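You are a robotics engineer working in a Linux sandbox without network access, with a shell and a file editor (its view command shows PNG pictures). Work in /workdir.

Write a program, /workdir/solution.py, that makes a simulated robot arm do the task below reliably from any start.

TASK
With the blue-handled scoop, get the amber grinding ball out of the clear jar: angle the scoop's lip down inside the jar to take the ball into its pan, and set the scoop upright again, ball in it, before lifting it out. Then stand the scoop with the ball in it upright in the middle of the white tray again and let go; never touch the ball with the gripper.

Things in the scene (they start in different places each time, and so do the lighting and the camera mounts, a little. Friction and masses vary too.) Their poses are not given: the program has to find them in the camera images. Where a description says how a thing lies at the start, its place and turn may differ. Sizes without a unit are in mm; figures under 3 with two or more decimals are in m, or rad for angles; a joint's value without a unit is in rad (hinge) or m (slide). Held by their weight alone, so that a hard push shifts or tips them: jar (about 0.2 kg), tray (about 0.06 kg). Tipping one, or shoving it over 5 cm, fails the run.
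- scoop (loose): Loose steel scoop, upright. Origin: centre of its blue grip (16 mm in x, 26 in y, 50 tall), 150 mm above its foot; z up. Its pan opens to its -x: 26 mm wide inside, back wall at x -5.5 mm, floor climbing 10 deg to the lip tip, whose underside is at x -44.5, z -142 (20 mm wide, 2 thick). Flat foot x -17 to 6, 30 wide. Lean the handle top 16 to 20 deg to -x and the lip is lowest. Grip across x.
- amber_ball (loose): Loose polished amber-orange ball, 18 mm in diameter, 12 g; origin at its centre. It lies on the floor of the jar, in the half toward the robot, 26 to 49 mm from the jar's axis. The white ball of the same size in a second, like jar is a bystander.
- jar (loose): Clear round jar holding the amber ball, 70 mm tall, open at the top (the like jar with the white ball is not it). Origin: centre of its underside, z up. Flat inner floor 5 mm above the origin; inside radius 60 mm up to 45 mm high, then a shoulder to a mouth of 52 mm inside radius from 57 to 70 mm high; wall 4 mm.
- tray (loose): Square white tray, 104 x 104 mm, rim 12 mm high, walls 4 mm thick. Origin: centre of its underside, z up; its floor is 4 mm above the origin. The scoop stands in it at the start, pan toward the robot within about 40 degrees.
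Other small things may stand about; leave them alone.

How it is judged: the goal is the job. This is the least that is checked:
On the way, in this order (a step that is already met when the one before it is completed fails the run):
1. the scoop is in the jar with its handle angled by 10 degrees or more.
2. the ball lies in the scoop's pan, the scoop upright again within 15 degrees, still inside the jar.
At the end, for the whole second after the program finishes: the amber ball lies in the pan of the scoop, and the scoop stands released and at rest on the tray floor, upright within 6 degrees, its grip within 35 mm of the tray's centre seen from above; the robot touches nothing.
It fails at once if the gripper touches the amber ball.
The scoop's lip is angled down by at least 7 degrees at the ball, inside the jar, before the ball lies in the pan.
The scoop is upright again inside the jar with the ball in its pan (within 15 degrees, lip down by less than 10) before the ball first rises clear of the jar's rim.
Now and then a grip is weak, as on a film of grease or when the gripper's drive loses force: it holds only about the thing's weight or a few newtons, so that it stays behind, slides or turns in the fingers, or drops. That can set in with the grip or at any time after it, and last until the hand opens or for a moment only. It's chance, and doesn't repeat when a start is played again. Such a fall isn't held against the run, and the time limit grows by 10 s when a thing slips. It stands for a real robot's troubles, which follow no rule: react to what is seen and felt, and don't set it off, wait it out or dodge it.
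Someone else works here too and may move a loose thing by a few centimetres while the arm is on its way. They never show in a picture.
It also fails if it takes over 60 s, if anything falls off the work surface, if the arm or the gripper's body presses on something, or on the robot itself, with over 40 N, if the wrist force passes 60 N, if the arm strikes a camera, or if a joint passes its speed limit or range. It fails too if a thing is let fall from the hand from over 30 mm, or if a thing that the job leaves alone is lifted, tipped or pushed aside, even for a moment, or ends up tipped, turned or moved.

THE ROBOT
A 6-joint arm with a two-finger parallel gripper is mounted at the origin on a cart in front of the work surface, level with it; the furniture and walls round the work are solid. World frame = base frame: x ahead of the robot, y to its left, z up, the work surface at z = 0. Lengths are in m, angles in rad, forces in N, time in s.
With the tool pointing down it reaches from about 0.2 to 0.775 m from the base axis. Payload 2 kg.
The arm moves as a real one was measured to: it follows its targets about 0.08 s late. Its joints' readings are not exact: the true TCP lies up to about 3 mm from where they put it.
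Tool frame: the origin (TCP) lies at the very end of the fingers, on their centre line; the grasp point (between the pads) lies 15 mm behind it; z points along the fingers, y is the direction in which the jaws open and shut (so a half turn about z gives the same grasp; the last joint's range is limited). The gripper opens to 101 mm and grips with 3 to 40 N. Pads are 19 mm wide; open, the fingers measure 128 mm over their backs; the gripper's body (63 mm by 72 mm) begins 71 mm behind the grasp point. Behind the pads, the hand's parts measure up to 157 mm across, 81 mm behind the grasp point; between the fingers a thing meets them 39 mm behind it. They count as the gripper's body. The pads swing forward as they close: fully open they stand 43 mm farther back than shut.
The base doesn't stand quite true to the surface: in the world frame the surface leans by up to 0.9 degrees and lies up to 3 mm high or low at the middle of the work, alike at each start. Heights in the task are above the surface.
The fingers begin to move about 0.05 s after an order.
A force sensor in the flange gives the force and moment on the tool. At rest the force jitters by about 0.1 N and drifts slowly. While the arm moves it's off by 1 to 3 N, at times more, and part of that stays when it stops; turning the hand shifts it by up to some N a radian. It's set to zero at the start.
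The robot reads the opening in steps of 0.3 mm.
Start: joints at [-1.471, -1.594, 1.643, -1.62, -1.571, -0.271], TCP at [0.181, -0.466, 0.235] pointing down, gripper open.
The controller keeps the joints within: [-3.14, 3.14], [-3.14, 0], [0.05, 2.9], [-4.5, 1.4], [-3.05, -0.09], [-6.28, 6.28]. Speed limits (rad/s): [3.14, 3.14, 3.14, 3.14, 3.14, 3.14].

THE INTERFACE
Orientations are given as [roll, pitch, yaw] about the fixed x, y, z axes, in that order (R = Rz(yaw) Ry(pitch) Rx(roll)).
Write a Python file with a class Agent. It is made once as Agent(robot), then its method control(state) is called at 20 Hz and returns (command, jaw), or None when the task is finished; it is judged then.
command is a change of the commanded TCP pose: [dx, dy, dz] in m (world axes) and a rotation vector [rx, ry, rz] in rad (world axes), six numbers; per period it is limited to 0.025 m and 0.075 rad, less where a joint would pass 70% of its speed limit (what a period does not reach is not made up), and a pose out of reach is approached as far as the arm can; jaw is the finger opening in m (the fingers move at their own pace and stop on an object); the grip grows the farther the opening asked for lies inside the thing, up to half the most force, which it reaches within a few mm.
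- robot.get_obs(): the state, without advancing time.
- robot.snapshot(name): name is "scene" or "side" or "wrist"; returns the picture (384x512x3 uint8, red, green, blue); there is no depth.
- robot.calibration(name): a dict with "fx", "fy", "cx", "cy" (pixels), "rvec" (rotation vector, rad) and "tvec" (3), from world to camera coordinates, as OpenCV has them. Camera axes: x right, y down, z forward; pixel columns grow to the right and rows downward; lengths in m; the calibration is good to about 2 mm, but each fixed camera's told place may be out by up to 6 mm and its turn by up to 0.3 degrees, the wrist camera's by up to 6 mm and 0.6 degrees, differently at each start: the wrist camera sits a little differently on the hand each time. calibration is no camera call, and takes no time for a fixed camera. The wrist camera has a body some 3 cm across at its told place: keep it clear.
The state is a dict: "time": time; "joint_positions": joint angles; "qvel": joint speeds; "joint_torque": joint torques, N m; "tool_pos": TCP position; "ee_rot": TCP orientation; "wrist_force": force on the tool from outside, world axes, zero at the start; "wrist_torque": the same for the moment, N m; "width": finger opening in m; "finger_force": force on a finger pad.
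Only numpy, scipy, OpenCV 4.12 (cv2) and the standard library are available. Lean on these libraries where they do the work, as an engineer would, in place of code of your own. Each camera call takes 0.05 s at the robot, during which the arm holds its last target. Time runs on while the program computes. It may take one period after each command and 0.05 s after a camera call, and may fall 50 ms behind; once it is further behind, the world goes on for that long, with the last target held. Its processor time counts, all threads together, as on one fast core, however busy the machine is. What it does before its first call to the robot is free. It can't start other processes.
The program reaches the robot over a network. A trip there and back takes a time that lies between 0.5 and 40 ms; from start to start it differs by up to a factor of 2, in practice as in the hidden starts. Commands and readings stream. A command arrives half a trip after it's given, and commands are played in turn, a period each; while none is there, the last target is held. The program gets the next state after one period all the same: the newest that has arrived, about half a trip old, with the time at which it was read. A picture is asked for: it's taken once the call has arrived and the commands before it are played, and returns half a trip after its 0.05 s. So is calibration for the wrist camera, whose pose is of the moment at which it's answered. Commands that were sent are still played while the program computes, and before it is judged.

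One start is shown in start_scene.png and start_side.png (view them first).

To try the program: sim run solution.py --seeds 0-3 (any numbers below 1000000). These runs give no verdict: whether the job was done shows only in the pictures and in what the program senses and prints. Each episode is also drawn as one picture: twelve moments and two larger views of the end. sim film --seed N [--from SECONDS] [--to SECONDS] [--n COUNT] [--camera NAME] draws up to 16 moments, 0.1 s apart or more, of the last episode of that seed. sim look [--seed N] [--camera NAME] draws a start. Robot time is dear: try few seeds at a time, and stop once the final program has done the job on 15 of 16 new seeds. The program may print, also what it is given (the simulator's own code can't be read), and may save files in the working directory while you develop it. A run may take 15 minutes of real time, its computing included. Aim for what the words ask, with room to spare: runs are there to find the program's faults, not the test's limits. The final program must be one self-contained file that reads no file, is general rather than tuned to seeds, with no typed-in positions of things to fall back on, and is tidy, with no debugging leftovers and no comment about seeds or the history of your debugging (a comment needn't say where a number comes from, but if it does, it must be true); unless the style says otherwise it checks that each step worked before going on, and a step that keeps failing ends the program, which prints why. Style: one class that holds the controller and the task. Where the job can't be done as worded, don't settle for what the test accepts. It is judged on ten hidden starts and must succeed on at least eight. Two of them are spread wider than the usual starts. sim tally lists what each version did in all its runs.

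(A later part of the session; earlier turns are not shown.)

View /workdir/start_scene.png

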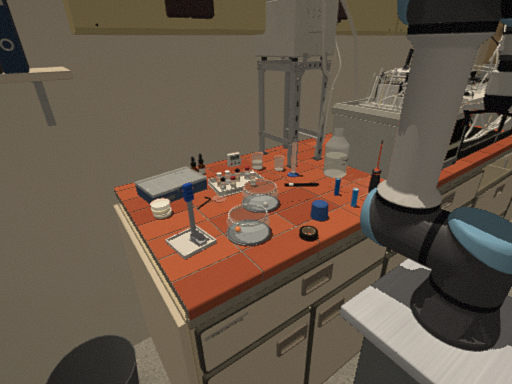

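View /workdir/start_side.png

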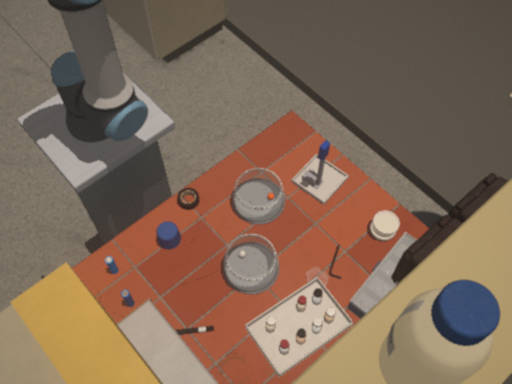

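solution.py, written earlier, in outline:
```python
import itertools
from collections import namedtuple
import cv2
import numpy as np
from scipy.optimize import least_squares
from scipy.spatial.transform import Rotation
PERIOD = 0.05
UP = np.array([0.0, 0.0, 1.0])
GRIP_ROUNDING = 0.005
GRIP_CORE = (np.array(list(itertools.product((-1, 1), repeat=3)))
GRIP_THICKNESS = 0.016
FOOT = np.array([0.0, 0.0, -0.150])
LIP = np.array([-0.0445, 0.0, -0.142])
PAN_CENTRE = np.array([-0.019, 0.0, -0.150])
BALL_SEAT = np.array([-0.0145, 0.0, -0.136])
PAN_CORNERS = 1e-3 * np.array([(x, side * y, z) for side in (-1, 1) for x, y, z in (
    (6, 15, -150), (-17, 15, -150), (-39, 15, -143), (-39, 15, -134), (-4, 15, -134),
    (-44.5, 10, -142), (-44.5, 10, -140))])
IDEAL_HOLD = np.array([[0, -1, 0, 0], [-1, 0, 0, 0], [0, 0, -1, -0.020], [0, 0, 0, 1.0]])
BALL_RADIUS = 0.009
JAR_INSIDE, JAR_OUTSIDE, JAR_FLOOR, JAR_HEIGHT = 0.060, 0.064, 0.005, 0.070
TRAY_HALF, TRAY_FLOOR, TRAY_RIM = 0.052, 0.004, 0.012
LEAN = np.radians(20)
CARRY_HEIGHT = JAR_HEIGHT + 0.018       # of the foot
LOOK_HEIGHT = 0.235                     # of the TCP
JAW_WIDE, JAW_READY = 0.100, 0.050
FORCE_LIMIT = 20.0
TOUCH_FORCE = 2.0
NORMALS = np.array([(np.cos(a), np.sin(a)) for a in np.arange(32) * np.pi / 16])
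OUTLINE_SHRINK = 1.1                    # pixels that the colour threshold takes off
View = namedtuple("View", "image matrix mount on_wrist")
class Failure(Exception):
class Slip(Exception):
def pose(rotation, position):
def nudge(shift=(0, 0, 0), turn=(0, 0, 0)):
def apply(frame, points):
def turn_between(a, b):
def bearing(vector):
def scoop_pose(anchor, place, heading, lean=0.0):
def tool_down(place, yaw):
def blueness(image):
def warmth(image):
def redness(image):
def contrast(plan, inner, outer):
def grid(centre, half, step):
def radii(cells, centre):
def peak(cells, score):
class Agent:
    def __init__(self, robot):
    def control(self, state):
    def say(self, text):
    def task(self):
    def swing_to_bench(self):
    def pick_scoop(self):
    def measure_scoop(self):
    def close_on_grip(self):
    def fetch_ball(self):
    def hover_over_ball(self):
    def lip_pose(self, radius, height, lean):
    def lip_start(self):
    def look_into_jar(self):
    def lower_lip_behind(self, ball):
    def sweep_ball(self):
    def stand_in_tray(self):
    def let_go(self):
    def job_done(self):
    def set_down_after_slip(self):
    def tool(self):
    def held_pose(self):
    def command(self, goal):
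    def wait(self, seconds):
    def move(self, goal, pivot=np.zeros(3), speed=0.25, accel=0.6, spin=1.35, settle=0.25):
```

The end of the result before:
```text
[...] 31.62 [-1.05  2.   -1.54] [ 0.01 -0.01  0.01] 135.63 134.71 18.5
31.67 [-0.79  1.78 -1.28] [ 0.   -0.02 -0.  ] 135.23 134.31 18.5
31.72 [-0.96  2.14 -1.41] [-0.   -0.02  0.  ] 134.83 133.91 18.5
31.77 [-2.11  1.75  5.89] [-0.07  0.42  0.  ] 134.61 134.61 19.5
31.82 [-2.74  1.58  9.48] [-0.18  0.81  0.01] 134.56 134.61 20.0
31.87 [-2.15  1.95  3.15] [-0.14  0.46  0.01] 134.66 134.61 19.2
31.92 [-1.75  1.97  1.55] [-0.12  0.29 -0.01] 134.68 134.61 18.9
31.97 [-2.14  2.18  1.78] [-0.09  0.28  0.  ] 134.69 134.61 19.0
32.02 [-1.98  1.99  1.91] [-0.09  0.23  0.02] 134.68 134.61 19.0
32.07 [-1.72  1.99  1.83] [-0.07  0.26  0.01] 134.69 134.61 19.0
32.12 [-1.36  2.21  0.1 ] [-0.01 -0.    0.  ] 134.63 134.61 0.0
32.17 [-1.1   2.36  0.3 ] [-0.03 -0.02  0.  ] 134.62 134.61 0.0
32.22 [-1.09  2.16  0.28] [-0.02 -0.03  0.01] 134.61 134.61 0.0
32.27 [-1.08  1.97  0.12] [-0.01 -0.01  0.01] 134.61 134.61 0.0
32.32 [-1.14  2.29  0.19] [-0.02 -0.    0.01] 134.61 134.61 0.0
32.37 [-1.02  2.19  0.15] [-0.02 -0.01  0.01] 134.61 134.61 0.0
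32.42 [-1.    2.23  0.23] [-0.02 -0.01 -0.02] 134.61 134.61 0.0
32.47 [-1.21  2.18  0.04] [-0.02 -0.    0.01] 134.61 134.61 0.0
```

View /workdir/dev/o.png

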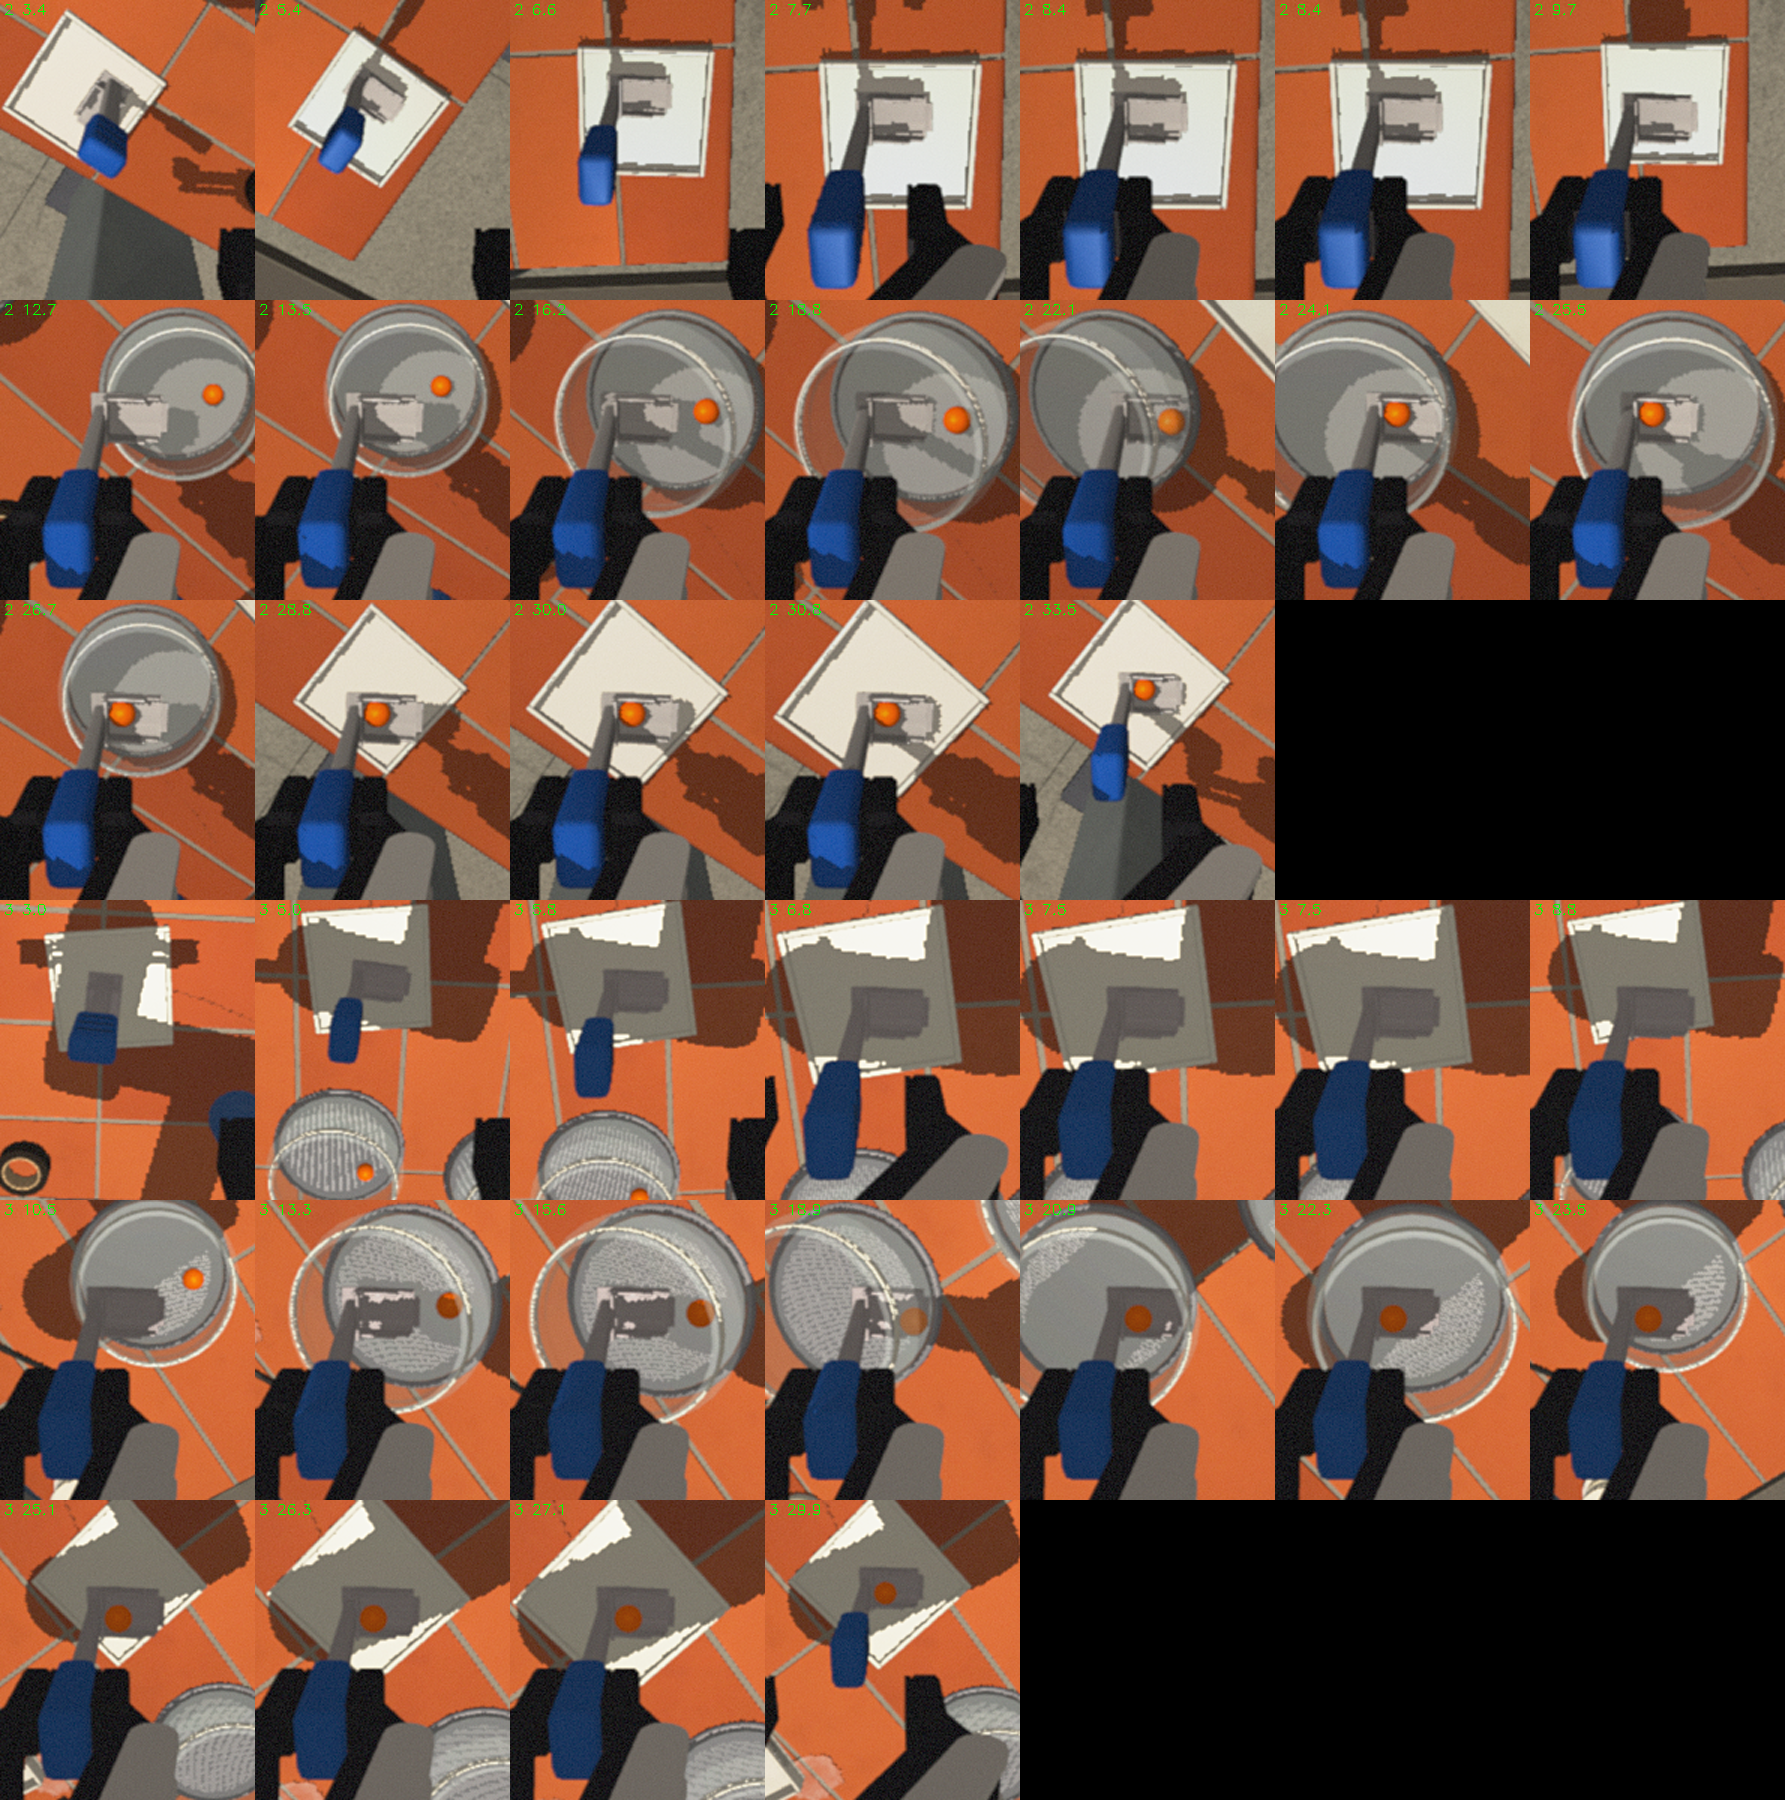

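```bash
cd /workdir; mkdir -p dev/looks; for s in $(seq 0 59); do for c in side scene; do f=$(sim look --seed $s --camera $c | awk '{print $2}'); mv $f dev/looks/${c}_$s.png; done; done
cat > dev/t3.py <<'E'
import sys,pickle,cv2,numpy as np,time
sys.path.insert(0,'.'); import solution as S
ref=pickle.load(open('dev/start0.pkl','rb')); sift=cv2.SIFT_create(contrastThreshold=.02)
def reg(n,im):
    r=ref[n][0]; m=np.zeros(r.shape[:2],'u1'); 
    if n=='scene': m[140:320,100:370]=255
    else: m[100:384,60:440]=255
    g=lambda x:cv2.equalizeHist(cv2.cvtColor(x,cv2.COLOR_RGB2GRAY))
    k1,d1=sift.detectAndCompute(g(r),m); k2,d2=sift.detectAndCompute(g(im),None)
    ms=[a for a,b in cv2.BFMatcher().knnMatch(d1,d2,k=2) if a.distance<.8*b.distance]
    H,_=cv2.estimateAffinePartial2D(np.float32([k2[a.trainIdx].pt for a in ms]),np.float32([k1[a.queryIdx].pt for a in ms]),ransacReprojThreshold=2)
    return cv2.warpAffine(im,H,(512,384))
class R:
    def __init__(s,k): s.im={n:reg(n,cv2.imread('dev/looks/%s_%d.png'%(n,k))[...,::-1].copy()) for n in('side','scene')}; s.im['wrist']=ref['wrist'][0]
    def snapshot(s,n): return s.im[n]
    def calibration(s,n): return ref[n][1]
T=[]
for k in range(60):
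    r=R(k); a=S.Agent(r); a.state=ref['st']; a.say=lambda t:setattr(a,'txt',t)
    try: a.survey()
    except S.Failure as e: print(k,e); continue
    j,b=a.jars[0]; ang=(np.degrees(S.bearing(b-j)-S.bearing(-j))+180)%360-180
    import re
    print(k,'R %.2f ang %4.0f r %2.0f'%(np.linalg.norm(j),ang,np.linalg.norm(b-j)*1e3),'scoopR %.2f'%np.linalg.norm(a.scoop[:2,3]),re.findall(r'\((\d\.\d+),',a.txt))
    o=r.im['side'][...,::-1].copy(); v=a.look('side')
    for p,z,c,rad in((a.scoop[:2,3],.154,(0,255,0),7),(a.tray,0,(255,255,0),3),(j,0,(0,255,0),26),(b,.014,(0,255,0),7),(a.jars[1][0],0,(0,0,0),26)):
        cv2.circle(o,tuple(a.project(v,np.append(p,z))[0].astype(int).tolist()),rad,c)
    o=o[100:310,180:400].copy(); cv2.putText(o,str(k),(3,14),0,.5,(0,255,0)); T.append(o)
while len(T)%9: T.append(T[0]*0)
cv2.imwrite('dev/o.png',np.vstack([np.hstack(T[i:i+9]) for i in range(0,len(T),9)]))
E
python3 dev/t3.py
```

View /workdir/dev/o.png

```text
0 R 0.53 ang  -33 r 16 scoopR 0.58 ['0.054', '0.001']
1 R 0.64 ang  -15 r 23 scoopR 0.56 ['0.063', '0.002']
2 R 0.63 ang  125 r 28 scoopR 0.50 ['0.035', '0.001']
3 R 0.63 ang  -53 r 34 scoopR 0.58 ['0.065', '0.001']
4 R 0.55 ang  117 r 10 scoopR 0.59 ['0.036', '0.002']
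5 R 0.47 ang  -78 r 28 scoopR 0.70 ['0.035', '0.001']
6 R 0.57 ang  133 r 23 scoopR 0.66 ['0.032', '0.001']
7 R 0.53 ang  -30 r 25 scoopR 0.52 ['0.008', '0.001']
8 R 0.52 ang  -49 r 32 scoopR 0.69 ['0.038', '0.001']
9 R 0.59 ang -161 r 40 scoopR 0.51 ['0.028', '0.001']
10 R 0.54 ang  158 r 21 scoopR 0.65 ['0.007', '0.001']
11 R 0.46 ang   93 r 21 scoopR 0.60 ['0.04', '0.001']
12 R 0.64 ang  119 r 22 scoopR 0.57 ['0.018', '0.001']
13 R 0.64 ang  -68 r 17 scoopR 0.64 ['0.028', '0.001']
14 R 0.65 ang  166 r 17 scoopR 0.61 ['0.012', '0.001']
15 R 0.52 ang   21 r 14 scoopR 0.60 ['0.037', '0.001']
16 R 0.56 ang  -38 r 36 scoopR 0.47 ['0.056', '0.002']
17 R 0.52 ang   36 r  5 scoopR 0.63 ['0.043', '0.001']
18 R 0.50 ang    6 r 33 scoopR 0.67 ['0.048', '0.001']
19 R 0.63 ang  144 r 23 scoopR 0.51 ['0.028', '0.002']
20 R 0.55 ang -132 r 40 scoopR 0.56 ['0.049', '0.001']
21 R 0.52 ang  107 r 31 scoopR 0.60 ['0.05', '0.001']
22 R 0.54 ang  -44 r 14 scoopR 0.60 ['0.024', '0.001']
23 R 0.64 ang   23 r 29 scoopR 0.50 ['0.041', '0.002']
24 R 0.48 ang   87 r 41 scoopR 0.53 ['0.023', '0.001']
25 R 0.50 ang   18 r 23 scoopR 0.54 ['0.043', '0.001']
26 R 0.68 ang  -89 r 24 scoopR 0.61 ['0.035', '0.001']
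27 R 0.46 ang   57 r 17 scoopR 0.58 ['0.056', '0.001']
28 R 0.70 ang    3 r 38 scoopR 0.60 ['0.058', '0.001']
29 R 0.59 ang  175 r 15 scoopR 0.43 ['0.033', '0.001']
30 R 0.52 ang -131 r 32 scoopR 0.59 ['0.038', '0.001']
31 R 0.51 ang  115 r 31 scoopR 0.65 ['0.025', '0.002']
32 R 0.60 ang -107 r 40 scoopR 0.55 ['0.043', '0.001']
33 R 0.60 ang  -51 r 25 scoopR 0.45 ['0.033', '0.001']
34 R 0.64 ang   91 r 24 scoopR 0.52 ['0.026', '0.001']
35 R 0.52 ang   49 r 11 scoopR 0.59 ['0.047', '0.002']
36 R 0.57 ang  145 r 39 scoopR 0.65 ['0.034', '0.001']
37 R 0.61 ang   29 r 36 scoopR 0.44 ['0.05', '0.001']
38 R 0.48 ang   -3 r 19 scoopR 0.63 ['0.042', '0.002']
39 R 0.67 ang -112 r 35 scoopR 0.51 ['0.036', '0.002']
40 R 0.68 ang   60 r 15 scoopR 0.50 ['0.048', '0.002']
41 R 0.55 ang  -11 r 34 scoopR 0.68 ['0.044', '0.001']
42 R 0.60 ang  123 r 20 scoopR 0.51 ['0.043', '0.001']
43 R 0.68 ang   91 r 13 scoopR 0.47 ['0.026', '0.002']
44 R 0.67 ang  -38 r 13 scoopR 0.50 ['0.039', '0.001']
45 R 0.60 ang -136 r 20 scoopR 0.50 ['0.041', '0.001']
46 R 0.54 ang  101 r 18 scoopR 0.52 ['0.04', '0.002']
47 R 0.60 ang -114 r 30 scoopR 0.61 ['0.049', '0.001']
48 R 0.57 ang -120 r 27 scoopR 0.67 ['0.048', '0.002']
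49 R 0.61 ang   25 r 29 scoopR 0.57 ['0.035', '0.001']
50 the scoop's blue grip is not to be seen
51 R 0.55 ang   94 r 32 scoopR 0.65 ['0.03', '0.002']
52 R 0.69 ang -106 r 36 scoopR 0.61 ['0.043', '0.001']
53 R 0.53 ang  -43 r 22 scoopR 0.71 ['0.045', '0.002']
54 R 0.65 ang   65 r  7 scoopR 0.50 ['0.025', '0.001']
55 R 0.55 ang -114 r  2 scoopR 0.63 ['0.045', '0.001']
56 R 0.52 ang   -5 r  4 scoopR 0.58 ['0.025', '0.001']
57 R 0.62 ang  -13 r 14 scoopR 0.66 ['0.047', '0.001']
58 R 0.58 ang  144 r 21 scoopR 0.55 ['0.035', '0.001']
59 R 0.71 ang  -65 r 35 scoopR 0.46 ['0.012', '0.001']
```

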